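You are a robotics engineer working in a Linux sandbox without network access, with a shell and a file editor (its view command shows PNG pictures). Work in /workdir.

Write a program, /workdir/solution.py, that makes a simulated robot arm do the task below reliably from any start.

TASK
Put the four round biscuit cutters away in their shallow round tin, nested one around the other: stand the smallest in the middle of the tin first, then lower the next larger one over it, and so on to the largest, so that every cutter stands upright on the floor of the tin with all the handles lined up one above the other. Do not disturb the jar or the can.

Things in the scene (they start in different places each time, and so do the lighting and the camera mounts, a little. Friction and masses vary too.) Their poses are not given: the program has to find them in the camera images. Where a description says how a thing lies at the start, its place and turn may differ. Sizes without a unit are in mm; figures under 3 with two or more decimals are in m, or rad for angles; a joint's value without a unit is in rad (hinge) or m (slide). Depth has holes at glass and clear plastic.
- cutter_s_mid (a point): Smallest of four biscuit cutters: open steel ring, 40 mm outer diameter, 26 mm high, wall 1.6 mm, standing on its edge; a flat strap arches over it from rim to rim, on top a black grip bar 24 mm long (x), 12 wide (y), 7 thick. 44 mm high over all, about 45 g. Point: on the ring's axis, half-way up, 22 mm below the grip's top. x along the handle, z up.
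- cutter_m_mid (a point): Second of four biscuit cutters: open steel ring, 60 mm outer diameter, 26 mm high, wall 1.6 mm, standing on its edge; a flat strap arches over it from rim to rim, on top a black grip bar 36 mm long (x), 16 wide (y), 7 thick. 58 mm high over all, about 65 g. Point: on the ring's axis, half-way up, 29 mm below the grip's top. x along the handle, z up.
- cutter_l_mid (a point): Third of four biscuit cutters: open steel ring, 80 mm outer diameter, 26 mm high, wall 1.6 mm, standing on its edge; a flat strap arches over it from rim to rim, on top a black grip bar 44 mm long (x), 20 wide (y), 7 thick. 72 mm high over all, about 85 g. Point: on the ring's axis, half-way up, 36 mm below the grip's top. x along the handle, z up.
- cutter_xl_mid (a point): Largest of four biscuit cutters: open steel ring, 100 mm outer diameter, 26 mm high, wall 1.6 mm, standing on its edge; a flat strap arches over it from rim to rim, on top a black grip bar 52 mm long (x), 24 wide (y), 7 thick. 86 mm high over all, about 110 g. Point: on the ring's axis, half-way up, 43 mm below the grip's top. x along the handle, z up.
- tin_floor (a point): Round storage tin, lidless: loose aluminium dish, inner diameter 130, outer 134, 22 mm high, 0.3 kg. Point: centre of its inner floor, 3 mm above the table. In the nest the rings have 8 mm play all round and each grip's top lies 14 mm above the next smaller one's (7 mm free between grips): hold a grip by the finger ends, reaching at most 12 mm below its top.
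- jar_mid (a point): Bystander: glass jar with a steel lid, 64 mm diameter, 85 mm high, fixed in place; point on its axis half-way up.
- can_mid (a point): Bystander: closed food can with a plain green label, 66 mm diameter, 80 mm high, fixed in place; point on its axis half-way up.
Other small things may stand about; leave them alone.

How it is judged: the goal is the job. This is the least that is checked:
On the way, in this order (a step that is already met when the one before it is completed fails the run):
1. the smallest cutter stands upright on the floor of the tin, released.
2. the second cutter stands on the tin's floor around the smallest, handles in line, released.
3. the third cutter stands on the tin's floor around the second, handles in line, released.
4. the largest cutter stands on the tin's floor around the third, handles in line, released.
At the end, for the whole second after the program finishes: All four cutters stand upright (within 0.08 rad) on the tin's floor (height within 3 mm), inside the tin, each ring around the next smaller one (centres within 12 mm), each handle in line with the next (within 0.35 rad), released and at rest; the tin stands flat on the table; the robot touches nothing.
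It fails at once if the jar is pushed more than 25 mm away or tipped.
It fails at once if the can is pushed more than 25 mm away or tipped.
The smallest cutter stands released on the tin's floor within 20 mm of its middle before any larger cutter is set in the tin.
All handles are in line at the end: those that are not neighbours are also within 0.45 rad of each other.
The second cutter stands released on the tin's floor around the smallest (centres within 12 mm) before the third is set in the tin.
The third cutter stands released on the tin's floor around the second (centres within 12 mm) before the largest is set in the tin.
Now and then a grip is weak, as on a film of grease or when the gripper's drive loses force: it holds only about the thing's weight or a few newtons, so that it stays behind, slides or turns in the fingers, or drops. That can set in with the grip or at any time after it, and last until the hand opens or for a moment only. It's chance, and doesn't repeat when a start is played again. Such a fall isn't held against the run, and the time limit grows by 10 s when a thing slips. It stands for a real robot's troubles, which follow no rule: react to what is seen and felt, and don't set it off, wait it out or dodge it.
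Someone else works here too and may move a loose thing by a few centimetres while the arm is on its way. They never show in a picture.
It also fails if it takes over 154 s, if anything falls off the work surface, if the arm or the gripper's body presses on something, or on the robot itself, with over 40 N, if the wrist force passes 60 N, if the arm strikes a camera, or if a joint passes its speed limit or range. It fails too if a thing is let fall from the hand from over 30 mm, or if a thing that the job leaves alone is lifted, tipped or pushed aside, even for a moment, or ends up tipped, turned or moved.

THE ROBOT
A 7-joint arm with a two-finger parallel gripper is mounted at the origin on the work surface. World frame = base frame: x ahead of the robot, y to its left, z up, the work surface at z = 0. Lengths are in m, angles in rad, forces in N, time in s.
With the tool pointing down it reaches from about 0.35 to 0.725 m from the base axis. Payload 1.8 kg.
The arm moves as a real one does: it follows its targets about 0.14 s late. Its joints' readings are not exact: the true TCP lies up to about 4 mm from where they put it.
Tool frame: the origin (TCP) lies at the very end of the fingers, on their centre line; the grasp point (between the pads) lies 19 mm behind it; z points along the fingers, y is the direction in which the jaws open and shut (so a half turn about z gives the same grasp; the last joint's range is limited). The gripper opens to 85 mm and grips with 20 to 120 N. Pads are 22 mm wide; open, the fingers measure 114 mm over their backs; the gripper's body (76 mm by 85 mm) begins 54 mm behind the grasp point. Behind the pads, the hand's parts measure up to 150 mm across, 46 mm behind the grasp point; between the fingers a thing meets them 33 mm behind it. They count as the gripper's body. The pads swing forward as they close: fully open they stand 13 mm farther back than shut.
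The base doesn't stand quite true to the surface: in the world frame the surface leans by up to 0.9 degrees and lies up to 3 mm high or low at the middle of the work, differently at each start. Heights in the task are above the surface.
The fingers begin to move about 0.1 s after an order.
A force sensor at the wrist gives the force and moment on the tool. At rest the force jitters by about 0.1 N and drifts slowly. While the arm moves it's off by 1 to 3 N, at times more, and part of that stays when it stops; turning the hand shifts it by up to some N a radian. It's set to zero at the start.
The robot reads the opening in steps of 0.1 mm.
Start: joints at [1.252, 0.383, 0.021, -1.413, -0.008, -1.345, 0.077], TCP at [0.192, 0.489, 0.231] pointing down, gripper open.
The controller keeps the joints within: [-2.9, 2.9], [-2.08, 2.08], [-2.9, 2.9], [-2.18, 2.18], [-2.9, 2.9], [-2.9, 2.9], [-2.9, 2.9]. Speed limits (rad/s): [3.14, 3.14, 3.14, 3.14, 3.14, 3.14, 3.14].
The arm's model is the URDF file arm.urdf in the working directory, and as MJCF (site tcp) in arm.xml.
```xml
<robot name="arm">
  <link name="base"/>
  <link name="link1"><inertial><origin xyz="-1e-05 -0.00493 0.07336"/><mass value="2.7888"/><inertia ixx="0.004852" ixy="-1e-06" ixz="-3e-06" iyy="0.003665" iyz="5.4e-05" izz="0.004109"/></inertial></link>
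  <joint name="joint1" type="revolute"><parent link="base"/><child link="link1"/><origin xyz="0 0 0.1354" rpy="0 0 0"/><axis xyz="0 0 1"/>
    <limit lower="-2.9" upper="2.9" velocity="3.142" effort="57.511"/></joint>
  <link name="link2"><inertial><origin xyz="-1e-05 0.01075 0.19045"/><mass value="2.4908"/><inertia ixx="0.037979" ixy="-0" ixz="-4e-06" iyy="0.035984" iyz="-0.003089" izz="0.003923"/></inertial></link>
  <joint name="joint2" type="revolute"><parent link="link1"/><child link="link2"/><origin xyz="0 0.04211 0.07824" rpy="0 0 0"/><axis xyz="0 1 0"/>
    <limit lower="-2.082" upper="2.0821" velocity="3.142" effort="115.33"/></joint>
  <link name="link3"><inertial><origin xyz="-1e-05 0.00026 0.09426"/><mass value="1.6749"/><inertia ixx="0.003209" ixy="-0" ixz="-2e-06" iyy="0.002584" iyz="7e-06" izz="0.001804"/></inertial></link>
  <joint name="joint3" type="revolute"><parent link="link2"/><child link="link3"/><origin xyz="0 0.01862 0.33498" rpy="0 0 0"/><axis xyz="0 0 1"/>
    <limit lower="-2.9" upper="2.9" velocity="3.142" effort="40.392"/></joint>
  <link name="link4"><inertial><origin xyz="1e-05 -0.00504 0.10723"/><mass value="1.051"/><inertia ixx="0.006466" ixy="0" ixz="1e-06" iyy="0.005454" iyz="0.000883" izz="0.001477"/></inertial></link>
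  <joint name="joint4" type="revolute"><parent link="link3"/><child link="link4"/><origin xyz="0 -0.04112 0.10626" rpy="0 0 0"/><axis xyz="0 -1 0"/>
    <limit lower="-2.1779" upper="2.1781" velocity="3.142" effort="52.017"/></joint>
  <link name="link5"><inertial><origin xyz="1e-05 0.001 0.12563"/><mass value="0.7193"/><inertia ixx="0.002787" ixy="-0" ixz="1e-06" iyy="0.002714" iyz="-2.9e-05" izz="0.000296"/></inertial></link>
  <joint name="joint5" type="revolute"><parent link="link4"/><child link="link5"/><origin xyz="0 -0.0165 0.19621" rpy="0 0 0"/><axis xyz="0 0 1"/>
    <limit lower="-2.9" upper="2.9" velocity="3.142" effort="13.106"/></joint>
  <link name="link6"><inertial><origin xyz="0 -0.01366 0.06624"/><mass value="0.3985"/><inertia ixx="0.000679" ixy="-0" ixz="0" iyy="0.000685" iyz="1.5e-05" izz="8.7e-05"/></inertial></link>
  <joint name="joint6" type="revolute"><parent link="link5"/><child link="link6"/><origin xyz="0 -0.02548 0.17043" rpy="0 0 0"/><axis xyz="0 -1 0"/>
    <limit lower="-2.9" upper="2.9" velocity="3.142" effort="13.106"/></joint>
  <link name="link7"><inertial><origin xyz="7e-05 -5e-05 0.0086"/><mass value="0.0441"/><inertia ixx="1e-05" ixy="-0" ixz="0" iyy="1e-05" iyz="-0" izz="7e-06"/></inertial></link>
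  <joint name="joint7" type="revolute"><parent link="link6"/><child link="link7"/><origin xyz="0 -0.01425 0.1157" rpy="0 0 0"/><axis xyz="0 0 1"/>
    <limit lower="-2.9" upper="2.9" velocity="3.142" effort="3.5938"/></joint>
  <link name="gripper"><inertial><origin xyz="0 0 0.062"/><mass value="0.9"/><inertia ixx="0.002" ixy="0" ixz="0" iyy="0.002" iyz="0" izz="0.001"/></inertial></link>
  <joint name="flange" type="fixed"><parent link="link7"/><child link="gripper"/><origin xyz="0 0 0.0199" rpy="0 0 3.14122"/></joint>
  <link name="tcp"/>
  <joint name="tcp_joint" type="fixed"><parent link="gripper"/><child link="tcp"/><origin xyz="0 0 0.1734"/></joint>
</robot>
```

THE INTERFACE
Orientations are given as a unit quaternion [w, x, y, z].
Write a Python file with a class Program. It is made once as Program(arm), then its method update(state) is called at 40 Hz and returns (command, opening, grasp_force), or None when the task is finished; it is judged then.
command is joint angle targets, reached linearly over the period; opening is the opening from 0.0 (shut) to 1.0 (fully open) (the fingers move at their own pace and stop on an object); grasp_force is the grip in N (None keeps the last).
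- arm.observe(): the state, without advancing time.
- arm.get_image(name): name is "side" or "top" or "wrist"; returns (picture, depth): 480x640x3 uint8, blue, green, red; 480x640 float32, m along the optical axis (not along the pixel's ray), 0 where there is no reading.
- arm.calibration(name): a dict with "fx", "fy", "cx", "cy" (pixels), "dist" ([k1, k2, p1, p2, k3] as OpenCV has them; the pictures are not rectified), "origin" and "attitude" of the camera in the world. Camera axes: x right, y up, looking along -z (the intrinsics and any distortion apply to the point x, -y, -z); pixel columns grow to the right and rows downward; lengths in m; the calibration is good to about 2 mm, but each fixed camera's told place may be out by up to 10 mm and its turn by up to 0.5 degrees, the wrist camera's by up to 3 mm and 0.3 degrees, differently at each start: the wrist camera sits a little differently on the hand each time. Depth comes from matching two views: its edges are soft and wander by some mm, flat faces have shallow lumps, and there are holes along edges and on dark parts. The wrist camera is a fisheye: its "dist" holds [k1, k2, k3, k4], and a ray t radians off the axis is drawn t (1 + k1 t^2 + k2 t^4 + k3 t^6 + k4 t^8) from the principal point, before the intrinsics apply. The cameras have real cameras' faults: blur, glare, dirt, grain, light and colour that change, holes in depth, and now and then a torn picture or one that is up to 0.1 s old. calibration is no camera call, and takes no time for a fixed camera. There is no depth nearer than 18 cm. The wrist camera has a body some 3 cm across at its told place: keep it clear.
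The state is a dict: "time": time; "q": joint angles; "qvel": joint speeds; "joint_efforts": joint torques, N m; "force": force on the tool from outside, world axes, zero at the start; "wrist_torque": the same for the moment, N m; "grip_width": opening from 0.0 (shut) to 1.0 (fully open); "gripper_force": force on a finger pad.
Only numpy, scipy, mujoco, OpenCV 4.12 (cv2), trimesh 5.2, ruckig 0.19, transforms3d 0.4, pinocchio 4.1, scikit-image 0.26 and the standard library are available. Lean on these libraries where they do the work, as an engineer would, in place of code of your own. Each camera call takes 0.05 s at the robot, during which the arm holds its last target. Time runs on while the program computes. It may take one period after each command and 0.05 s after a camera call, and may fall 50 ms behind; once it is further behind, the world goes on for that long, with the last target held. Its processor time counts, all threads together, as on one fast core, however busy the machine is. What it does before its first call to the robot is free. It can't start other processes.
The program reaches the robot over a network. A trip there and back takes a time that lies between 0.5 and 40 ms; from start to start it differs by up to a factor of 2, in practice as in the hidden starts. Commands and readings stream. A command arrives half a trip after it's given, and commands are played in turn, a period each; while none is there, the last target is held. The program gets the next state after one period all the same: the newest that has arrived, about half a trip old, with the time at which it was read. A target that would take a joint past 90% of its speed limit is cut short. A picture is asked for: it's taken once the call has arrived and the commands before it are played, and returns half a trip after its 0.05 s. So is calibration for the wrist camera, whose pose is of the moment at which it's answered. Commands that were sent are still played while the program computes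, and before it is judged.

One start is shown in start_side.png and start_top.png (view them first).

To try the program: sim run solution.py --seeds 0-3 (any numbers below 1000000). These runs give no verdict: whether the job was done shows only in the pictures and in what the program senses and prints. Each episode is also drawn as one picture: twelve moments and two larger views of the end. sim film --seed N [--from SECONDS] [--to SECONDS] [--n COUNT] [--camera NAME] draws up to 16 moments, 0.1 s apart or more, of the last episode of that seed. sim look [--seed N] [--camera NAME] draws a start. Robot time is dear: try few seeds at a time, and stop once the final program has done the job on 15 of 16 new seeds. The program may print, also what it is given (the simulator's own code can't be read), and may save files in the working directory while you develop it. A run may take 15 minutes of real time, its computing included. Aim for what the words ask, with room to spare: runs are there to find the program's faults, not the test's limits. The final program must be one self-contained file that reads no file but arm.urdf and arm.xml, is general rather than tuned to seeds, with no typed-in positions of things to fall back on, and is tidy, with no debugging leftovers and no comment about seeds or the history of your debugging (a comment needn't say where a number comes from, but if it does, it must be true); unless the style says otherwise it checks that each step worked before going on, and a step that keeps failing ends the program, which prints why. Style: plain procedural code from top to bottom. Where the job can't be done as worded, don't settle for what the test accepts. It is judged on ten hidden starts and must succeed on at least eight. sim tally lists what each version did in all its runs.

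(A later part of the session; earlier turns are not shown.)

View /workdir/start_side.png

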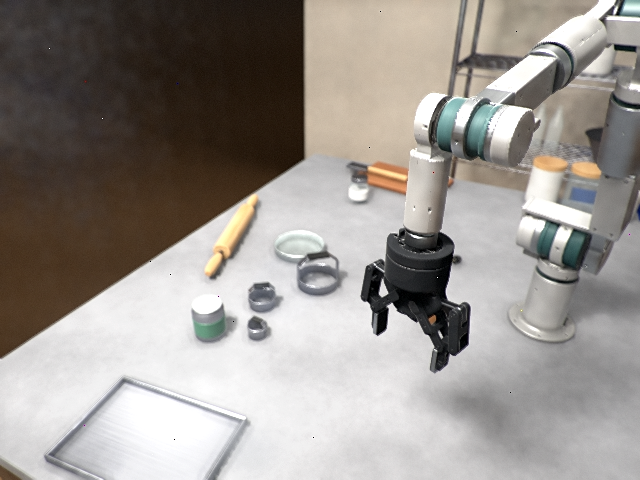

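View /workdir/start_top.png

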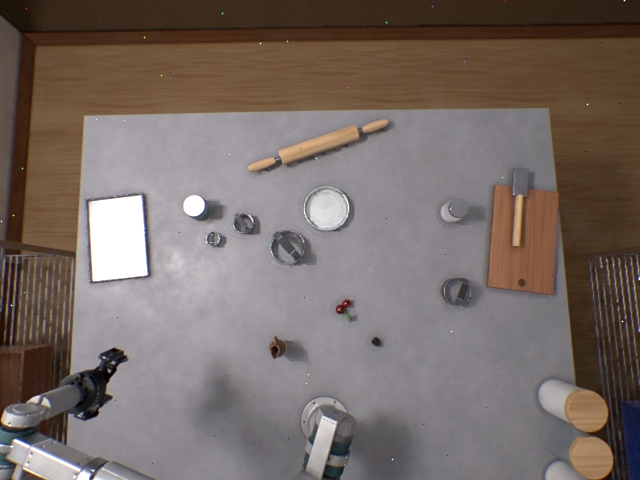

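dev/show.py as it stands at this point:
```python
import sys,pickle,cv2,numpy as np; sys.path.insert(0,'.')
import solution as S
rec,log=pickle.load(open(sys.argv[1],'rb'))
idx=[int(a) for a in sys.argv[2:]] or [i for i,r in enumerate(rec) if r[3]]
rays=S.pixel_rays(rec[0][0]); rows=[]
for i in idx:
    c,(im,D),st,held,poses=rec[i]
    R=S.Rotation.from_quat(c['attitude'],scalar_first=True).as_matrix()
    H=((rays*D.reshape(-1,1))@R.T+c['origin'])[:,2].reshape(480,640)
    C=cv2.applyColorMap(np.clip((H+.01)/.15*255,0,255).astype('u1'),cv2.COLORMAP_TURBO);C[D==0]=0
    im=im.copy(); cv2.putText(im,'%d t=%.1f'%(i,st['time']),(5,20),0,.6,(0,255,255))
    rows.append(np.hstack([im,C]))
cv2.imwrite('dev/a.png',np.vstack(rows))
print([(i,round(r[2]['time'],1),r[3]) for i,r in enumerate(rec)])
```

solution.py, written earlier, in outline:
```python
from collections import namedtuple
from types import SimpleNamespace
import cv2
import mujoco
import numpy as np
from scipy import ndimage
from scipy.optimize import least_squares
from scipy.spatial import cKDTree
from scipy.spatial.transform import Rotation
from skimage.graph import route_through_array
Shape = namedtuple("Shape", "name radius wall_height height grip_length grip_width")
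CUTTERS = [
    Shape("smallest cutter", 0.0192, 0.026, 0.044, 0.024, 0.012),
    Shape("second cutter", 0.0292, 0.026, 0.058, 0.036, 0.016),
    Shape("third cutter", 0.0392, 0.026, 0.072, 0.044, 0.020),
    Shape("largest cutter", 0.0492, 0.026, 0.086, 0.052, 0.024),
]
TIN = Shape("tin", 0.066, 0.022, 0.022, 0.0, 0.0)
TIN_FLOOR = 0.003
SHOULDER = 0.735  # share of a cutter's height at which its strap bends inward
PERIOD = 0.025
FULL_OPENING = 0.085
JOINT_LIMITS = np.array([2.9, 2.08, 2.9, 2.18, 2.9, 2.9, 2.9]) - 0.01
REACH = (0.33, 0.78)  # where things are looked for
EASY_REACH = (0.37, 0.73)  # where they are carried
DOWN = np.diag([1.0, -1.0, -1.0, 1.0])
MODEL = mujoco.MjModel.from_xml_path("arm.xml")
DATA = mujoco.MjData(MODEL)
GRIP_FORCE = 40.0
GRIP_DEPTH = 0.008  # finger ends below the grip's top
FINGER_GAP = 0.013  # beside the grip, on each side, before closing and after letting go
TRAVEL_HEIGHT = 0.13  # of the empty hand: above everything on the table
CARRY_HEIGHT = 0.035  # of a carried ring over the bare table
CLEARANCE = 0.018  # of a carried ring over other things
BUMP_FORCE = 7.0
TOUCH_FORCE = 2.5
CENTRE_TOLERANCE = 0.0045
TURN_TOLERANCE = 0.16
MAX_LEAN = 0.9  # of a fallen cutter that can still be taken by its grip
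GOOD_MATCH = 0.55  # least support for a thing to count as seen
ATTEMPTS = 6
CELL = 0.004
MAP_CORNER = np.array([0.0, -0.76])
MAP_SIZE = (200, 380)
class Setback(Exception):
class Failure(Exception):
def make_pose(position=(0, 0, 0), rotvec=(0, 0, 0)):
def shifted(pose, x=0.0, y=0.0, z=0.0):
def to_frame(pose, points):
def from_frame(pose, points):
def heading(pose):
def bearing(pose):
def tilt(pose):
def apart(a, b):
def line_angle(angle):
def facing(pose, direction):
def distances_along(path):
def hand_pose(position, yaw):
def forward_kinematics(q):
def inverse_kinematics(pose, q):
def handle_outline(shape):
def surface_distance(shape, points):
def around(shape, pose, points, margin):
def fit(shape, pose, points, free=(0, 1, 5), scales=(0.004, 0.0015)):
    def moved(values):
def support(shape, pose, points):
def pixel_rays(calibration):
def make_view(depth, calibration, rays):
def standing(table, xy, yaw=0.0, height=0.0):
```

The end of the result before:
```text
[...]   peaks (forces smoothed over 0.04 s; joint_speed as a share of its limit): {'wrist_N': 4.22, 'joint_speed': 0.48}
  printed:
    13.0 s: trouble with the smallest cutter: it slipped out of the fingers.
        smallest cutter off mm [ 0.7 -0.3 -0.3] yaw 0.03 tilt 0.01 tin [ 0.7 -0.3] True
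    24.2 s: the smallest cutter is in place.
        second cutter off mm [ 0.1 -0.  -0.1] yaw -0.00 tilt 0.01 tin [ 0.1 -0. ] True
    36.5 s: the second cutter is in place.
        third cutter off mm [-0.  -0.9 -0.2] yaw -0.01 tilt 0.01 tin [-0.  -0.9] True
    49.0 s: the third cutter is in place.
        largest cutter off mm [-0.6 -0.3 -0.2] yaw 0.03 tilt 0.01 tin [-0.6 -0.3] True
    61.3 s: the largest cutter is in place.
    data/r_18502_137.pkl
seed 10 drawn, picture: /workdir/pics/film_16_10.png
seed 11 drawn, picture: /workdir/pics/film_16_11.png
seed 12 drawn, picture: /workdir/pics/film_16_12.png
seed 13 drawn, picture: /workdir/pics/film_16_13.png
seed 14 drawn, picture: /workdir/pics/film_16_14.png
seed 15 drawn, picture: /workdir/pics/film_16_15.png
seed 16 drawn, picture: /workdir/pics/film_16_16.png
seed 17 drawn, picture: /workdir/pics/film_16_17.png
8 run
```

```bash
cd /workdir; cat > dev/tr.py <<'E'
import sys,pickle; sys.path.insert(0,'.')
from solution import *
np.set_printoptions(precision=1,suppress=True,linewidth=150)
rec,log=pickle.load(open(sys.argv[1],'rb')); a,b=map(float,sys.argv[2:4])
for st,r in log[::int(sys.argv[4]) if len(sys.argv)>4 else 3]:
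    if a<st['time']<b: print('%.2f w %.1f gf %.1f'%(st['time'],st['grip_width']*85,st['gripper_force']),forward_kinematics(st['q'])[:3,3]*1e3,st['force'])
E
python dev/tr.py data/r_18370_403.pkl 13 16.3; echo; python dev/tr.py data/r_18375_825.pkl 39 41.2; echo;  python dev/tr.py data/r_18482_847.pkl 45.3 47.2; echo; python dev/tr.py data/r_18502_137.pkl 11.5 13.2; python dev/show.py data/r_18370_403.pkl 4 5 6
```

View /workdir/pics/film_16_10.png

```text
13.03 w 85.0 gf 0.0 [356.  333.4 130.6] [0.1 0.2 0.3]
13.11 w 85.0 gf 0.0 [356.  333.4 130.6] [0.3 0.3 0.3]
13.18 w 85.0 gf 0.0 [355.8 333.6 130.6] [0.2 0.4 0.5]
13.34 w 85.0 gf 0.0 [355.7 333.7 130.5] [0.3 0.1 0.4]
13.42 w 80.6 gf 0.0 [355.7 333.7 130.5] [0.3 0.2 0.6]
13.49 w 70.5 gf 0.0 [355.9 333.7 128.4] [0.7 0.5 1.4]
13.57 w 60.0 gf 0.0 [356.  334.  122.1] [0.3 0.  1.1]
13.64 w 48.9 gf 0.0 [355.5 334.7 111.8] [0.2 0.  1. ]
13.72 w 38.6 gf 0.0 [355.6 335.   99. ] [0.1 0.4 0.8]
13.79 w 37.9 gf 0.0 [355.6 335.1  85.9] [-0.   0.1 -0.2]
13.87 w 37.9 gf 0.0 [355.5 335.1  75. ] [ 0.1  0.1 -0.4]
13.94 w 37.9 gf 0.0 [355.6 335.1  68. ] [ 0.1  0.4 -0.4]
14.02 w 37.9 gf 0.0 [355.9 335.2  64.9] [ 0.1  0.5 -0.4]
14.09 w 37.9 gf 0.0 [356.3 335.3  63.7] [0.2 0.5 0.4]
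14.17 w 37.9 gf 0.0 [356.4 335.3  62.8] [0.1 0.4 0.4]
14.24 w 37.9 gf 0.0 [356.6 335.3  61.5] [0.3 0.3 0.3]
14.32 w 37.9 gf 0.0 [356.6 335.2  59.3] [-0.2  1.3  0.5]
14.39 w 37.9 gf 0.0 [356.5 335.2  56.4] [-0.2  0.5  0.4]
14.47 w 37.9 gf 0.0 [356.5 335.1  53.1] [ 0.4 -0.   0.1]
14.54 w 37.9 gf 0.0 [356.4 335.1  49.7] [-0.1  0.2  0.3]
14.62 w 37.9 gf 0.0 [356.4 335.1  46.6] [ 0.3  0.5 -0.5]
14.69 w 37.9 gf 0.0 [356.4 335.1  44.1] [0.  0.9 0.1]
14.77 w 37.9 gf 0.0 [356.4 335.1  42.4] [-0.1  0.9 -0.1]
14.84 w 37.9 gf 0.0 [356.4 335.1  41.5] [ 0.3  0.7 -0.2]
14.92 w 37.9 gf 0.0 [356.4 335.2  41.2] [ 0.1  0.5 -0.1]
14.99 w 37.9 gf 0.0 [356.5 335.2  41.1] [0.2 0.6 0. ]
15.07 w 37.9 gf 0.0 [356.5 335.2  41. ] [0.2 0.7 0. ]
15.14 w 37.9 gf 0.0 [356.5 335.2  41. ] [ 0.2  0.4 -0. ]
15.22 w 36.6 gf 0.0 [356.5 335.2  41. ] [0.1 0.7 0.1]
15.29 w 25.9 gf 0.0 [356.5 335.2  41. ] [ 0.1  0.8 -0.1]
15.37 w 14.9 gf 0.0 [356.5 335.2  41. ] [ 0.3  0.4 -0. ]
15.44 w 10.4 gf 42.4 [356.7 335.2  41.1] [0.2 1.2 2.9]
15.52 w 10.4 gf 42.3 [356.5 335.1  41.1] [0.3 0.5 1.8]
15.59 w 10.4 gf 42.3 [356.5 335.1  41.1] [0.  0.5 2.1]
15.67 w 11.5 gf 12.5 [356.6 335.1  41. ] [0.7 0.8 0.3]
15.74 w 11.9 gf 1.9 [353.8 332.9  42. ] [-0.2 -0.1 -1.3]
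15.82 w 11.9 gf 0.4 [352.8 330.7  49.9] [-0.1 -0.6 -0.7]
15.89 w 2.9 gf 0.0 [354.6 332.4  60.4] [0.1 0.2 0.2]
15.97 w 0.0 gf 0.0 [355.6 333.5  68.2] [-0.   0.2  1.2]
16.04 w 8.3 gf 0.0 [355.7 333.8  71.9] [0.4 0.2 0.5]
16.12 w 19.4 gf 0.0 [355.7 334.2  73.4] [0.1 0.4 0.2]
16.19 w 30.6 gf 0.0 [355.9 334.3  74.2] [ 0.1  0.1 -0.1]
16.27 w 37.8 gf 0.0 [355.9 334.7  74.6] [0.  0.3 0. ]

39.04 w 46.0 gf 0.0 [652.8 185.1  85.1] [-0.1 -0.5 -0.1]
39.12 w 46.0 gf 0.0 [652.8 184.8  84.1] [-0.2 -0.1  0.7]
39.19 w 46.0 gf 0.0 [652.7 184.8  82.8] [-0.3  0.4  0.9]
39.27 w 46.0 gf 0.0 [652.5 184.8  80.8] [-0.4 -0.1  0.6]
39.34 w 46.0 gf 0.0 [652.4 184.7  78.1] [-0.2  0.4  1.2]
39.42 w 46.0 gf 0.0 [652.2 184.8  74.7] [-0.6  0.   0.1]
39.49 w 46.0 gf 0.0 [652.2 184.6  71.2] [-0.3 -0.1  0.2]
39.57 w 46.0 gf 0.0 [652.1 184.7  67.9] [-0.3 -0.   0.4]
39.64 w 46.0 gf 0.0 [652.  184.7  65.1] [-0.4  0.   0.4]
39.72 w 46.0 gf 0.0 [652.1 184.5  63.2] [-0.9  0.1  0.3]
39.79 w 46.0 gf 0.0 [652.1 184.6  62. ] [-0.6  0.3 -0.1]
39.87 w 46.0 gf 0.0 [652.2 184.6  61.6] [-0.5  0.2  0.4]
39.94 w 46.0 gf 0.0 [652.2 184.6  61.5] [-0.6  0.1  0.3]
40.02 w 46.0 gf 0.0 [652.2 184.7  61.4] [-0.5  0.2  0.3]
40.09 w 46.0 gf 0.0 [652.2 184.6  61.4] [-0.3 -0.   0.2]
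40.17 w 46.0 gf 0.0 [652.2 184.7  61.4] [-0.6  0.2  0. ]
40.24 w 37.7 gf 0.0 [652.2 184.6  61.3] [-0.6  0.5  0.1]
40.32 w 26.6 gf 0.0 [652.2 184.6  61.3] [-0.5  0.1 -0. ]
40.39 w 18.4 gf 42.0 [652.3 184.8  61.6] [-0.4  0.2 -0.4]
40.47 w 18.4 gf 42.5 [652.3 184.7  61.5] [-0.7  0.3  3.2]
40.54 w 18.4 gf 42.3 [652.2 184.7  61.5] [-0.7  0.4  2.1]
40.62 w 19.4 gf 12.9 [652.3 184.7  61.3] [-0.4  0.2  1.1]
40.69 w 19.8 gf 4.1 [650.6 184.   61.4] [-0.3  0.2 -0.4]
40.77 w 19.8 gf 2.9 [647.9 184.   64.6] [-1.2  0.1 -2. ]
40.84 w 16.3 gf 0.0 [648.9 183.5  75.3] [ 0.3 -0.1  0.4]
40.92 w 4.2 gf 0.0 [651.2 183.6  85.4] [0.2 0.3 1.5]
40.99 w 1.4 gf 0.0 [651.6 183.7  91.1] [-0.1  0.4  1.1]
41.07 w 12.1 gf 0.0 [651.5 184.1  93.4] [-0.1 -0.2  0.4]
41.14 w 23.2 gf 0.0 [651.6 184.1  94.4] [-0.2 -0.   0.3]

45.35 w 49.9 gf 0.0 [ 579.  -198.6   94.2] [-0.4 -0.4  0.5]
45.42 w 49.9 gf 0.0 [ 578.8 -198.7   91.1] [ 0.2 -0.2  1.1]
45.50 w 49.9 gf 0.0 [ 578.7 -198.6   87.6] [ 0.1 -0.3  0.6]
45.58 w 49.9 gf 0.0 [ 578.7 -198.6   84.3] [ 0.2 -0.1  0.3]
45.65 w 49.9 gf 0.0 [ 578.6 -198.5   81.5] [ 0.1 -0.2  0.1]
45.73 w 49.9 gf 0.0 [ 578.6 -198.5   79.4] [ 0.1 -0.   0. ]
45.80 w 49.9 gf 0.0 [ 578.6 -198.6   78.2] [-0.2 -0.4  0.2]
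45.88 w 49.9 gf 0.0 [ 578.7 -198.5   77.6] [ 0.  -0.4  0.5]
45.95 w 49.9 gf 0.0 [ 578.7 -198.6   77.5] [ 0.1 -0.3  0.4]
46.02 w 49.9 gf 0.0 [ 578.7 -198.6   77.4] [0.3 0.1 0.4]
46.10 w 49.9 gf 0.0 [ 578.7 -198.6   77.4] [0.2 0.  0.7]
46.17 w 49.9 gf 0.0 [ 578.7 -198.6   77.4] [ 0.2 -0.3  0.4]
46.25 w 42.9 gf 0.0 [ 578.7 -198.6   77.4] [ 0.  -0.2  0.5]
46.33 w 31.8 gf 0.0 [ 578.7 -198.5   77.4] [ 0.2 -0.1  0.4]
46.40 w 22.2 gf 40.9 [ 578.9 -198.8   77.7] [-0.2  0.6  1.4]
46.48 w 22.2 gf 40.3 [ 578.8 -198.8   77.6] [-0.2  0.6  3.2]
46.55 w 22.2 gf 40.2 [ 578.8 -198.8   77.6] [-0.2  0.3  2.1]
46.62 w 22.4 gf 33.9 [ 578.8 -198.8   77.6] [-0.4  0.3  0.5]
46.70 w 23.7 gf 3.7 [ 578.3 -198.6   77.4] [0.9 0.2 0.3]
46.77 w 23.7 gf 3.4 [ 575.4 -197.1   78.5] [-0.5 -0.1 -1.7]
46.85 w 19.4 gf 0.0 [ 574.6 -197.    87.5] [-0.2  0.2 -0.1]
46.92 w 7.4 gf 0.0 [ 576.1 -198.3  101.1] [-0.   0.   0.8]
47.00 w 4.7 gf 0.0 [ 577.9 -198.8  110.7] [-0.3 -0.6  1.2]
47.08 w 15.6 gf 0.0 [ 577.9 -198.3  114.3] [0.1 0.  0.2]
47.15 w 26.9 gf 0.0 [ 577.9 -198.2  115.7] [-0.  0.  0.]

11.52 w 37.9 gf 0.0 [ 407.  -316.8   52.6] [0.3 0.  0.5]
11.59 w 37.9 gf 0.0 [ 407.  -316.8   49.6] [ 0.3 -0.2  0.4]
11.67 w 37.9 gf 0.0 [ 406.9 -316.7   46.2] [-0.3 -0.7  0.3]
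11.74 w 37.9 gf 0.0 [ 407.1 -316.4   42.8] [ 0.7 -0.5  0.6]
11.82 w 37.9 gf 0.0 [ 407.  -316.4   39.9] [ 0.9 -0.4  0.3]
11.89 w 37.9 gf 0.0 [ 407.  -316.4   37.6] [1.  0.1 0.3]
11.97 w 37.9 gf 0.0 [ 407.  -316.4   36.2] [ 0.5 -0.2  0.7]
12.04 w 37.9 gf 0.0 [ 407.1 -316.5   35.6] [ 0.4 -0.4  0.8]
12.12 w 37.9 gf 0.0 [ 407.1 -316.5   35.3] [ 0.6 -0.1  0.6]
12.19 w 37.9 gf 0.0 [ 407.1 -316.5   35.3] [ 0.4 -0.1  0.7]
12.27 w 37.9 gf 0.0 [ 407.2 -316.5   35.2] [0.3 0.  0.9]
12.34 w 37.9 gf 0.0 [ 407.2 -316.4   35.2] [ 0.4 -0.3  0.8]
12.42 w 33.2 gf 0.0 [ 407.1 -316.5   35.2] [ 0.4 -0.2  0.7]
12.49 w 22.3 gf 0.0 [ 407.1 -316.5   35.2] [ 0.3 -0.1  0.7]
12.57 w 11.2 gf 15.4 [ 407.2 -316.4   35.2] [0.5 0.2 5.3]
12.64 w 10.3 gf 41.3 [ 407.6 -316.8   35.3] [ 0.2 -0.2  1.2]
12.72 w 10.3 gf 41.5 [ 407.5 -316.8   35.3] [ 0.3 -0.   3.3]
12.79 w 10.3 gf 41.5 [ 407.5 -316.8   35.3] [ 0.3 -0.3  2.4]
12.87 w 11.7 gf 7.2 [ 407.6 -316.8   35.2] [ 0.4 -0.2 -0. ]
12.94 w 11.9 gf 0.9 [ 404.4 -314.2   38. ] [ 0.3  0.6 -1.4]
13.02 w 8.7 gf 0.0 [ 403.4 -314.5   47.6] [ 1.1 -0.3  0.3]
13.09 w 0.3 gf 0.0 [ 405.6 -316.4   58.2] [0.5 0.1 1. ]
13.17 w 1.4 gf 0.0 [ 406.6 -316.6   64.9] [0.5 0.  1.6]
[(0, 2.4, None), (1, 5.2, None), (2, 7.8, None), (3, 10.1, None), (4, 13.2, None), (5, 17.5, None), (6, 22.7, 'smallest cutter'), (7, 27.2, None), (8, 28.7, None), (9, 33.1, 'second cutter'), (10, 37.8, None), (11, 39.4, None), (12, 43.2, 'third cutter'), (13, 48.2, None), (14, 50.2, None), (15, 55.6, 'largest cutter'), (16, 60.9, None)]
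```

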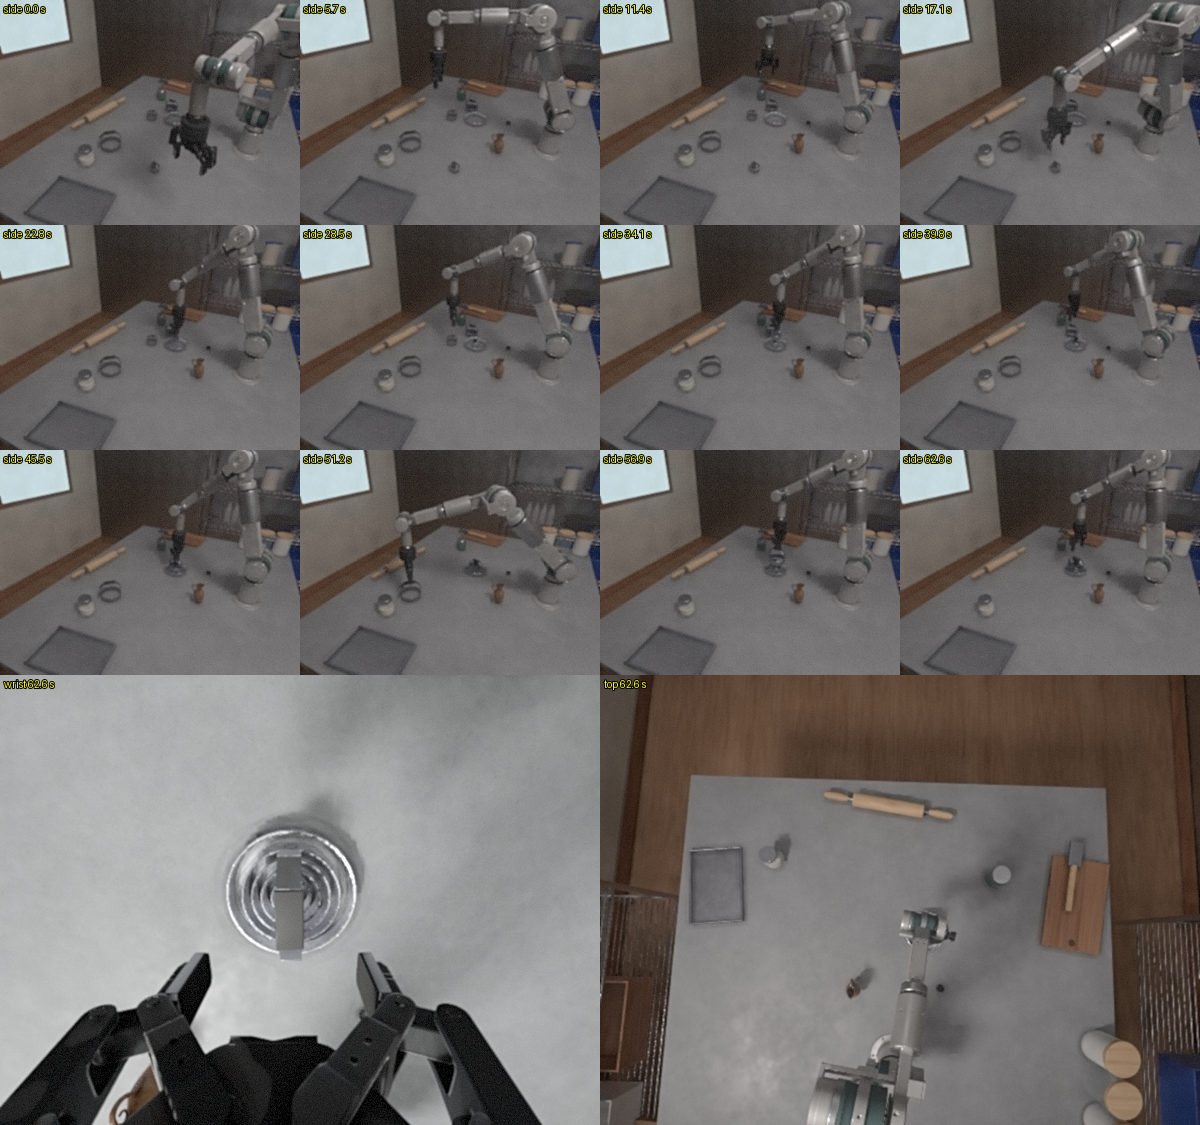

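```bash
cd /workdir; cat > dev/tr2.py <<'E'
import sys,pickle; sys.path.insert(0,'.')
from solution import *
np.set_printoptions(precision=1,suppress=True,linewidth=170)
rec,log=pickle.load(open(sys.argv[1],'rb')); a,b=map(float,sys.argv[2:4]); q0=None
for st,r in log:
    if a<st['time']<b:
        if q0 is None: q0=r[0]
        print('%.3f gf %.1f'%(st['time'],st['gripper_force']),forward_kinematics(st['q'])[:3,3]*1e3,forward_kinematics(r[0])[:3,3]*1e3,(st['q']-q0)*1e3,(r[0]-q0)*1e3)
E
python dev/tr2.py data/r_18370_403.pkl 15.4 15.9; echo; python dev/tr2.py data/r_18370_403.pkl 19.4 20.5
```

```text
15.417 gf 42.0 [356.6 335.2  41.2] [356.4 335.3  41. ] [-0.1 -0.5 -0.1  0.  -0.7  0.  -0.1] [0. 0. 0. 0. 0. 0. 0.]
15.442 gf 42.4 [356.7 335.2  41.1] [356.4 335.3  41. ] [-0.3 -0.1  0.1  0.5 -0.9 -0.3 -0.1] [0. 0. 0. 0. 0. 0. 0.]
15.467 gf 42.2 [356.7 335.2  41.1] [356.4 335.3  41. ] [-0.2 -0.3 -0.1 -0.  -0.6  0.3 -0.1] [0. 0. 0. 0. 0. 0. 0.]
15.492 gf 42.6 [356.5 335.1  41.1] [356.4 335.3  41. ] [-0.2 -0.1  0.1  0.2 -0.6 -0.5 -0.1] [0. 0. 0. 0. 0. 0. 0.]
15.517 gf 42.3 [356.5 335.1  41.1] [356.4 335.3  41. ] [-0.1 -0.3 -0.   0.1 -0.6 -0.3 -0.1] [ 0.  -0.1 -0.   0.1 -0.  -0.2  0. ]
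15.542 gf 42.4 [356.6 335.1  41.1] [356.4 335.3  41.5] [-0.2 -0.2  0.   0.2 -0.5 -0.4 -0.1] [ 0.1 -0.8 -0.   0.5 -0.3 -1.5  0.3]
15.567 gf 42.3 [356.6 335.1  41.1] [356.4 335.3  42.7] [-0.2 -0.2 -0.   0.2 -0.5 -0.4 -0.1] [ 0.3 -2.6 -0.   1.6 -0.8 -4.5  0.9]
15.592 gf 42.3 [356.5 335.1  41.1] [356.4 335.3  44.6] [-0.2 -0.2  0.   0.2 -0.6 -0.4 -0.1] [ 0.7 -5.4 -0.   3.5 -1.6 -9.5  1.9]
15.617 gf 42.4 [356.5 335.1  41.1] [356.4 335.3  47.3] [-0.2 -0.2 -0.   0.2 -0.6 -0.4 -0.1] [  1.2  -9.4  -0.    6.1  -2.8 -16.5   3.3]
15.642 gf 41.8 [356.6 335.1  41.1] [356.4 335.3  50.6] [-0.2 -0.2 -0.   0.2 -0.5 -0.4 -0.1] [  1.9 -14.3  -0.    9.5  -4.3 -25.4   5. ]
15.667 gf 12.5 [356.6 335.1  41. ] [356.4 335.3  54.5] [-0.2 -0.  -0.   0.  -0.5 -0.  -0.1] [  2.6 -19.9  -0.   13.4  -6.  -35.4   6.9]
15.692 gf 6.4 [356.2 334.7  41. ] [356.4 335.3  58.5] [-0.3  0.   0.1  0.1 -0.7 -1.8 -0.1] [  3.4 -25.7  -0.   17.7  -7.7 -46.2   8.8]
15.717 gf 3.5 [355.1 333.8  41.2] [356.4 335.3  62.6] [-0.3 -0.6  0.1 -0.1  0.  -6.2  0.4] [  4.2 -31.4  -0.   22.1  -9.4 -57.   10.8]
15.742 gf 1.9 [353.8 332.9  42. ] [356.4 335.3  66.5] [ -0.3  -2.3   0.1  -0.1   1.4 -12.3   1.6] [  5.  -36.7  -0.   26.3 -10.9 -67.1  12.5]
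15.767 gf 1.7 [352.9 331.8  43.9] [356.4 335.3  69.8] [ -0.1  -5.2   0.1   1.4   0.6 -21.4   2.9] [  5.6 -41.3  -0.   30.1 -12.3 -76.   14. ]
15.792 gf 1.4 [352.4 330.7  46.6] [356.4 335.3  72.5] [  0.5  -9.3  -0.    4.   -2.2 -32.    4.3] [  6.1 -45.   -0.   33.1 -13.3 -83.1  15.2]
15.817 gf 0.4 [352.8 330.7  49.9] [356.4 335.3  74.4] [  0.8 -14.1  -0.1   7.2  -4.1 -39.6   5.8] [  6.5 -47.5  -0.   35.3 -14.1 -88.3  16.1]
15.842 gf 0.0 [353.5 331.1  53.5] [356.4 335.3  75.6] [  1.4 -19.1  -0.   11.2  -6.5 -47.2   7.3] [  6.7 -49.1  -0.   36.7 -14.5 -91.3  16.6]
15.867 gf 0.0 [354.2 331.6  57.1] [356.4 335.3  75.6] [  2.1 -24.1  -0.1  15.1  -8.3 -54.3   8.8] [  6.7 -49.1  -0.   36.7 -14.5 -91.3  16.6]
15.892 gf 0.0 [354.6 332.4  60.4] [356.4 335.3  75.6] [  2.6 -28.8  -0.   18.8  -9.  -60.4  10.2] [  6.7 -49.1  -0.   36.7 -14.5 -91.3  16.6]

19.417 gf 0.0 [352.8 331.8  40.9] [352.7 331.8  40.9] [-0.5 -0.2  0.4  0.  -0.1  0.   0. ] [0. 0. 0. 0. 0. 0. 0.]
19.442 gf 0.0 [352.8 331.8  40.9] [352.7 331.8  40.9] [-0.5 -0.1  0.3  0.  -0.  -0.   0. ] [0. 0. 0. 0. 0. 0. 0.]
19.467 gf 0.0 [352.8 331.8  40.9] [352.7 331.8  40.9] [-0.6 -0.1  0.3  0.1 -0.  -0.   0. ] [0. 0. 0. 0. 0. 0. 0.]
19.492 gf 0.0 [352.9 331.8  40.9] [352.7 331.8  40.9] [-0.5 -0.1  0.3  0.1 -0.1  0.  -0. ] [0. 0. 0. 0. 0. 0. 0.]
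19.517 gf 0.0 [352.8 331.8  40.9] [352.7 331.8  40.9] [-0.5 -0.1  0.3  0.  -0.1  0.  -0. ] [0. 0. 0. 0. 0. 0. 0.]
19.542 gf 0.0 [352.9 331.8  40.9] [352.7 331.8  40.9] [-0.5 -0.1  0.3  0.1 -0.1  0.   0. ] [0. 0. 0. 0. 0. 0. 0.]
19.567 gf 0.0 [352.9 331.8  40.9] [352.7 331.8  40.9] [-0.5 -0.1  0.3  0.1 -0.1  0.  -0. ] [0. 0. 0. 0. 0. 0. 0.]
19.592 gf 0.0 [352.8 331.8  40.9] [352.7 331.8  40.9] [-0.5 -0.1  0.3  0.   0.   0.1 -0. ] [0. 0. 0. 0. 0. 0. 0.]
19.617 gf 0.0 [352.8 331.8  40.9] [352.7 331.8  40.9] [-0.5 -0.   0.3  0.  -0.   0.   0. ] [0. 0. 0. 0. 0. 0. 0.]
19.642 gf 0.0 [352.8 331.8  40.9] [352.7 331.8  40.9] [-0.5 -0.   0.3  0.  -0.   0.   0. ] [0. 0. 0. 0. 0. 0. 0.]
19.667 gf 0.0 [352.8 331.8  40.9] [352.7 331.8  40.9] [-0.5 -0.   0.3  0.  -0.   0.  -0. ] [0. 0. 0. 0. 0. 0. 0.]
19.692 gf 0.0 [352.9 331.8  40.9] [352.7 331.8  40.9] [-0.6 -0.   0.3  0.  -0.1  0.1  0. ] [0. 0. 0. 0. 0. 0. 0.]
19.717 gf 17.1 [352.8 331.7  40.9] [352.7 331.8  40.9] [-0.5 -0.1  0.3  0.1 -0.3 -0.5  0.3] [0. 0. 0. 0. 0. 0. 0.]
19.742 gf 42.0 [353.  331.7  41.1] [352.7 331.8  40.9] [-0.5 -0.5  0.2  0.  -0.8 -0.2  0.4] [0. 0. 0. 0. 0. 0. 0.]
19.767 gf 42.4 [353.1 331.7  41. ] [352.7 331.8  40.9] [-0.6 -0.1  0.4  0.5 -1.  -0.6  0.3] [0. 0. 0. 0. 0. 0. 0.]
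19.792 gf 42.2 [353.  331.7  41. ] [352.7 331.8  40.9] [-0.5 -0.3  0.2  0.  -0.7 -0.   0.4] [0. 0. 0. 0. 0. 0. 0.]
19.817 gf 42.5 [352.9 331.7  41. ] [352.7 331.8  40.9] [-0.5 -0.2  0.4  0.3 -0.8 -0.7  0.4] [0. 0. 0. 0. 0. 0. 0.]
19.842 gf 42.3 [352.9 331.7  41. ] [352.7 331.8  40.9] [-0.5 -0.2  0.3  0.1 -0.7 -0.6  0.2] [ 0.  -0.1 -0.   0.1 -0.  -0.2  0. ]
19.867 gf 42.4 [352.9 331.7  41. ] [352.7 331.8  41.4] [-0.5 -0.2  0.3  0.2 -0.6 -0.6  0.1] [ 0.1 -0.9 -0.   0.5 -0.3 -1.5  0.3]
19.892 gf 42.4 [352.9 331.7  41. ] [352.7 331.8  42.6] [-0.5 -0.2  0.3  0.2 -0.7 -0.6  0.2] [ 0.3 -2.6 -0.   1.6 -0.8 -4.5  0.9]
19.917 gf 42.3 [352.9 331.7  41. ] [352.7 331.8  44.5] [-0.5 -0.3  0.3  0.2 -0.7 -0.6  0.2] [ 0.7 -5.5 -0.   3.5 -1.7 -9.6  2. ]
19.942 gf 42.4 [352.9 331.7  41. ] [352.7 331.8  47.2] [-0.5 -0.2  0.3  0.2 -0.6 -0.6  0.2] [  1.3  -9.6  -0.    6.1  -2.9 -16.7   3.4]
19.967 gf 41.8 [352.9 331.6  41. ] [352.7 331.8  50.5] [-0.5 -0.2  0.3  0.1 -0.6 -0.6  0.2] [  2.  -14.5  -0.    9.5  -4.4 -25.5   5.2]
19.992 gf 12.5 [352.9 331.7  40.9] [352.7 331.8  54.4] [-0.5 -0.   0.3  0.  -0.6 -0.1 -0.1] [  2.7 -20.1  -0.   13.4  -6.1 -35.7   7.1]
20.017 gf 10.9 [352.7 331.5  40.9] [352.7 331.8  58.5] [-0.4  0.   0.4  0.2 -1.  -1.3 -0. ] [  3.6 -26.   -0.   17.7  -7.9 -46.5   9.2]
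20.042 gf 7.3 [351.7 330.6  41.1] [352.7 331.8  62.5] [-0.1 -0.6  0.3 -0.1 -0.8 -5.5  0.4] [  4.4 -31.8  -0.   22.1  -9.7 -57.3  11.2]
20.067 gf 7.3 [350.1 329.7  42. ] [352.7 331.8  66.4] [  0.   -2.4   0.4  -0.1   1.1 -12.1   1.6] [  5.1 -37.2  -0.   26.3 -11.3 -67.5  13. ]
20.092 gf 7.3 [348.6 328.7  43.8] [352.7 331.8  69.7] [  0.5  -5.3   0.5   1.4   1.3 -22.1   3. ] [  5.8 -41.9  -0.   30.  -12.6 -76.5  14.6]
20.117 gf 7.2 [348.1 327.8  46.4] [352.7 331.8  72.4] [  1.5  -9.5   0.2   3.5  -1.1 -31.7   4.5] [  6.4 -45.6  -0.   33.1 -13.7 -83.7  15.8]
20.142 gf 7.2 [348.6 328.   49.7] [352.7 331.8  74.3] [  2.2 -14.3   0.4   7.   -3.8 -39.3   6. ] [  6.7 -48.2  -0.   35.3 -14.5 -88.8  16.7]
20.167 gf 7.0 [349.3 328.5  53.3] [352.7 331.8  75.5] [  2.9 -19.3   0.3  11.   -6.  -46.6   7.6] [  7.  -49.7  -0.   36.7 -15.  -91.9  17.2]
20.192 gf 7.0 [350.  329.1  56.9] [352.7 331.8  76. ] [  3.6 -24.4   0.3  14.8  -7.9 -53.3   9.2] [  7.1 -50.4  -0.   37.2 -15.2 -93.2  17.4]
20.217 gf 6.9 [350.6 329.8  60.2] [352.7 331.8  76.1] [  4.2 -29.    0.2  18.5  -9.2 -59.2  10.6] [  7.1 -50.5  -0.   37.3 -15.2 -93.4  17.4]
20.242 gf 6.9 [351.  330.4  63.2] [352.7 331.8  76.1] [  4.9 -33.3   0.3  22.  -10.4 -65.4  12. ] [  7.1 -50.5  -0.   37.3 -15.2 -93.4  17.4]
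20.267 gf 6.9 [351.1 330.6  65.9] [352.7 331.8  76.1] [  5.4 -37.    0.3  25.  -11.1 -71.9  13.2] [  7.  -50.5  -0.   37.3 -15.2 -93.4  17.3]
20.292 gf 6.9 [351.1 330.7  68.1] [352.8 331.7  76.1] [  5.8 -40.    0.3  27.4 -11.4 -77.3  14.1] [  6.8 -50.6  -0.   37.1 -15.2 -93.3  17. ]
20.317 gf 6.9 [351.2 330.9  69.8] [352.9 331.5  76.1] [  6.2 -42.4   0.3  29.4 -12.2 -81.4  14.8] [  6.4 -50.7  -0.   36.8 -15.2 -93.2  16.3]
20.342 gf 6.9 [351.4 330.9  71.1] [353.  331.1  76. ] [  6.5 -44.1   0.3  30.9 -13.  -84.4  15.4] [  5.7 -51.   -0.   36.5 -15.2 -93.1  15.3]
20.367 gf 6.9 [351.5 331.   72.1] [353.2 330.7  76. ] [  6.6 -45.5   0.3  32.1 -13.4 -86.6  15.8] [  4.7 -51.3  -0.   36.  -15.1 -92.8  13.8]
20.392 gf 6.9 [351.6 331.   72.8] [353.5 330.   76. ] [  6.6 -46.5   0.3  32.9 -13.6 -88.3  16. ] [  3.3 -51.6  -0.   35.3 -15.1 -92.6  11.8]
20.417 gf 6.9 [351.6 331.   73.3] [353.9 329.2  76. ] [  6.6 -47.3   0.3  33.4 -13.7 -89.5  15.9] [  1.5 -52.1  -0.   34.5 -15.1 -92.2   9.2]
20.442 gf 6.9 [351.7 331.   73.7] [354.5 328.2  76. ] [  6.6 -47.9   0.3  33.7 -13.9 -90.4  16. ] [ -0.8 -52.7  -0.   33.5 -15.1 -91.8   6. ]
20.467 gf 6.9 [351.7 330.9  74.1] [355.1 326.9  76. ] [  6.6 -48.5   0.3  33.9 -14.2 -91.   16. ] [ -3.5 -53.3  -0.   32.4 -15.  -91.3   2. ]
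20.492 gf 6.9 [351.7 330.9  74.3] [355.9 325.4  76. ] [  6.4 -49.    0.4  33.9 -14.1 -91.2  15. ] [ -6.8 -54.1  -0.   31.  -15.  -90.8  -2.8]
```

```bash
cd /workdir; cat > dev/tr3.py <<'E'
import sys,pickle,glob,numpy as np
for f in sys.argv[1:]:
    rec,log=pickle.load(open(f,'rb')); print(f)
    gf=np.array([s['gripper_force'] for s,r in log]); w=np.array([s['grip_width']*85 for s,r in log]); op=np.array([r[1] if r else 1 for s,r in log]); t=np.array([s['time'] for s,r in log])
    for i in np.where((op[1:]==0)&(op[:-1]>0))[0]:
        j=i+1+np.argmax(op[i+1:]>0)
        print('  %.1f'%t[i],' '.join('%.0f'%g for g in gf[i+10:j:8]),'| w %.1f %.1f'%(w[i+14],w[j-1]))
E
python dev/tr3.py data/r_*
```

```text
data/r_17954_778.pkl
  14.1 0 42 42 42 42 42 42 42 42 42 42 42 42 42 42 42 42 42 42 42 42 42 42 42 42 42 42 42 42 42 | w 10.4 10.4
  25.3 0 42 42 42 42 42 42 42 42 42 42 42 42 42 42 42 42 42 42 42 42 42 42 42 42 42 42 42 42 42 | w 14.3 14.3
  37.8 0 42 42 42 42 42 42 42 42 42 42 42 42 42 42 42 42 42 42 42 42 42 42 42 42 42 42 42 42 42 42 42 42 42 42 42 42 42 42 42 42 42 42 42 42 | w 18.4 18.4
  52.9 0 42 42 42 42 42 42 42 42 42 42 42 42 42 42 42 42 42 42 42 42 42 42 42 42 42 42 42 42 42 42 42 42 42 42 42 42 42 42 42 42 42 42 42 42 | w 22.4 22.4
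data/r_17956_788.pkl
  15.1 0 41 41 41 41 41 41 41 41 41 41 41 41 41 41 41 41 41 41 41 41 41 41 41 41 41 41 41 41 41 41 41 41 41 41 | w 10.2 10.2
  27.9 0 41 41 41 41 41 41 41 41 41 41 41 41 41 41 41 41 41 41 41 41 41 41 41 41 41 41 41 41 41 41 41 41 41 41 41 41 | w 14.2 14.2
  41.1 0 41 41 41 41 41 41 41 41 41 41 41 41 41 41 41 41 41 41 41 41 41 41 41 41 41 41 41 41 41 41 41 41 41 41 41 41 41 | w 18.3 18.3
  54.3 0 41 41 41 41 41 41 41 41 41 41 41 41 41 41 41 41 41 41 41 41 41 41 41 41 41 41 41 41 41 41 41 41 41 41 41 41 41 | w 22.3 22.3
data/r_18356_842.pkl
  13.1 0 41 40 40 40 40 40 40 40 40 40 40 40 40 40 40 40 40 40 40 40 40 40 40 40 40 40 40 40 40 40 40 40 40 40 | w 10.2 10.2
  25.7 0 40 40 40 40 40 40 40 40 40 40 40 40 40 40 40 40 40 40 40 40 40 40 40 40 40 40 40 40 40 40 40 40 40 | w 14.2 14.2
  38.3 0 41 41 41 41 41 41 41 41 41 41 41 41 41 41 41 41 41 41 41 41 41 41 41 41 41 41 41 41 41 41 41 41 41 | w 18.1 18.1
  50.5 0 41 41 40 40 40 40 40 40 40 40 40 40 40 40 40 40 40 40 40 40 40 40 40 40 40 40 40 40 40 40 40 40 40 40 40 | w 22.2 22.2
data/r_18360_84.pkl
  14.7 0 42 42 42 42 42 42 42 42 42 42 42 42 42 42 42 42 42 42 42 42 42 42 42 42 42 42 42 42 42 42 42 42 | w 10.3 10.3
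  26.8 0 42 41 41 41 41 41 41 41 41 41 41 41 41 41 41 41 41 41 41 41 41 41 41 41 41 41 41 41 41 41 | w 14.3 14.3
  38.0 0 42 42 42 42 42 42 42 42 42 42 42 42 42 42 42 42 42 42 42 42 42 42 42 42 42 42 42 42 42 | w 18.4 18.4
  50.4 0 42 20 18 18 18 18 18 18 18 18 18 18 18 18 18 17 18 18 18 18 18 18 18 18 18 18 18 18 18 18 18 18 18 18 18 18 18 18 18 18 | w 22.3 23.2
data/r_18370_403.pkl
  15.1 0 42 4 | w 10.4 10.6
  19.4 0 42 7 7 7 7 7 7 7 7 7 7 7 7 7 7 7 7 7 7 7 7 7 7 7 7 7 7 7 7 | w 10.4 11.7
  30.5 0 42 41 41 41 41 41 41 41 41 41 41 41 41 41 41 41 41 41 41 41 41 41 41 41 41 41 | w 14.5 14.5
  41.1 0 42 42 42 42 42 42 42 42 42 42 42 42 42 42 42 42 42 42 42 42 42 42 42 42 42 42 | w 18.4 18.4
  51.8 0 42 42 42 42 42 42 42 42 42 42 42 42 42 42 42 42 42 42 42 42 42 42 42 42 42 42 42 42 42 42 42 42 42 42 42 42 | w 22.4 22.4
data/r_18375_825.pkl
  13.9 0 42 42 42 42 42 42 42 42 42 42 42 42 42 42 42 42 42 42 42 42 42 42 42 42 42 42 42 | w 10.4 10.4
  26.4 0 42 42 42 42 42 42 42 42 42 42 42 42 42 42 42 42 42 42 42 42 42 42 42 42 42 42 42 42 42 42 42 42 42 42 | w 14.5 14.5
  40.0 0 42 4 | w 18.4 16.3
  44.2 0 42 42 42 42 42 42 42 42 42 42 42 42 42 42 42 42 42 42 42 42 42 42 42 42 42 42 42 42 42 42 42 42 42 42 42 42 | w 18.4 18.4
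  57.2 0 42 42 42 42 42 42 42 42 42 42 42 42 42 42 42 42 42 42 42 42 42 42 42 42 42 42 42 42 42 42 42 42 42 | w 22.4 22.4
data/r_18462_693.pkl
  14.2 0 42 42 42 42 42 42 42 42 42 42 42 42 42 42 42 42 42 42 42 42 42 42 42 42 | w 10.3 10.3
  25.3 0 42 42 42 42 42 42 42 42 42 42 42 42 42 42 42 42 42 42 42 42 42 42 42 42 42 42 42 42 42 42 | w 14.3 14.3
  36.8 0 42 41 41 41 41 41 41 41 41 41 41 41 41 41 41 41 41 41 41 41 41 41 41 41 41 41 41 41 41 | w 18.4 18.4
  47.7 0 42 42 42 42 42 42 42 42 42 19 19 19 19 19 19 19 19 19 19 19 19 19 19 19 19 19 19 19 | w 22.3 23.2
data/r_18480_229.pkl
  13.8 0 41 41 41 41 41 41 41 41 41 41 41 41 41 41 41 41 41 41 41 41 41 41 41 41 41 41 41 41 | w 10.2 10.2
  25.4 0 41 41 41 41 41 41 41 41 41 41 41 41 41 41 41 41 41 41 41 41 41 41 41 41 | w 14.2 14.2
  35.7 0 41 41 41 41 41 41 41 5 39 39 39 39 39 39 39 39 39 39 39 39 39 39 39 39 39 40 | w 18.3 16.3
  46.4 0 42 41 41 41 41 41 41 41 41 41 41 41 41 41 41 41 41 41 41 41 41 41 41 41 41 41 41 41 41 41 41 41 41 41 41 41 | w 22.3 22.3
data/r_18482_847.pkl
  12.7 0 40 40 40 40 40 40 40 40 40 40 40 40 40 40 40 40 40 40 40 40 40 40 40 | w 10.2 10.2
  23.3 0 40 40 40 40 40 40 40 40 40 40 40 40 40 40 40 40 40 40 40 40 40 40 40 40 40 40 40 40 40 | w 14.1 14.1
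  34.3 0 40 40 40 40 40 40 40 40 40 40 40 40 40 40 40 40 40 40 40 40 40 40 40 40 40 40 40 40 40 40 40 | w 18.1 18.1
  46.0 0 40 4 | w 22.2 23.2
  50.0 0 40 40 40 40 40 40 40 40 40 40 40 40 40 40 40 40 40 40 40 40 40 40 40 40 40 40 40 40 40 40 40 | w 22.2 22.2
data/r_18502_137.pkl
  12.2 0 41 3 | w 10.3 8.7
  16.8 0 41 41 41 41 41 41 41 41 41 41 41 41 41 41 41 41 41 41 41 41 41 41 41 41 41 41 41 | w 10.3 10.3
  27.9 0 41 41 29 29 29 29 29 29 29 29 29 29 29 29 29 29 29 29 29 29 29 29 29 29 29 29 29 29 29 29 29 29 29 | w 14.3 14.7
  40.0 0 42 41 41 41 41 41 41 41 41 41 41 41 41 41 41 41 41 41 41 41 41 41 41 41 41 41 41 41 41 41 41 41 41 41 41 | w 18.3 18.3
  52.4 0 42 41 41 41 41 41 41 41 41 41 41 41 41 41 41 41 41 41 41 41 41 41 41 41 41 41 41 41 41 41 41 41 41 | w 22.3 22.3
```

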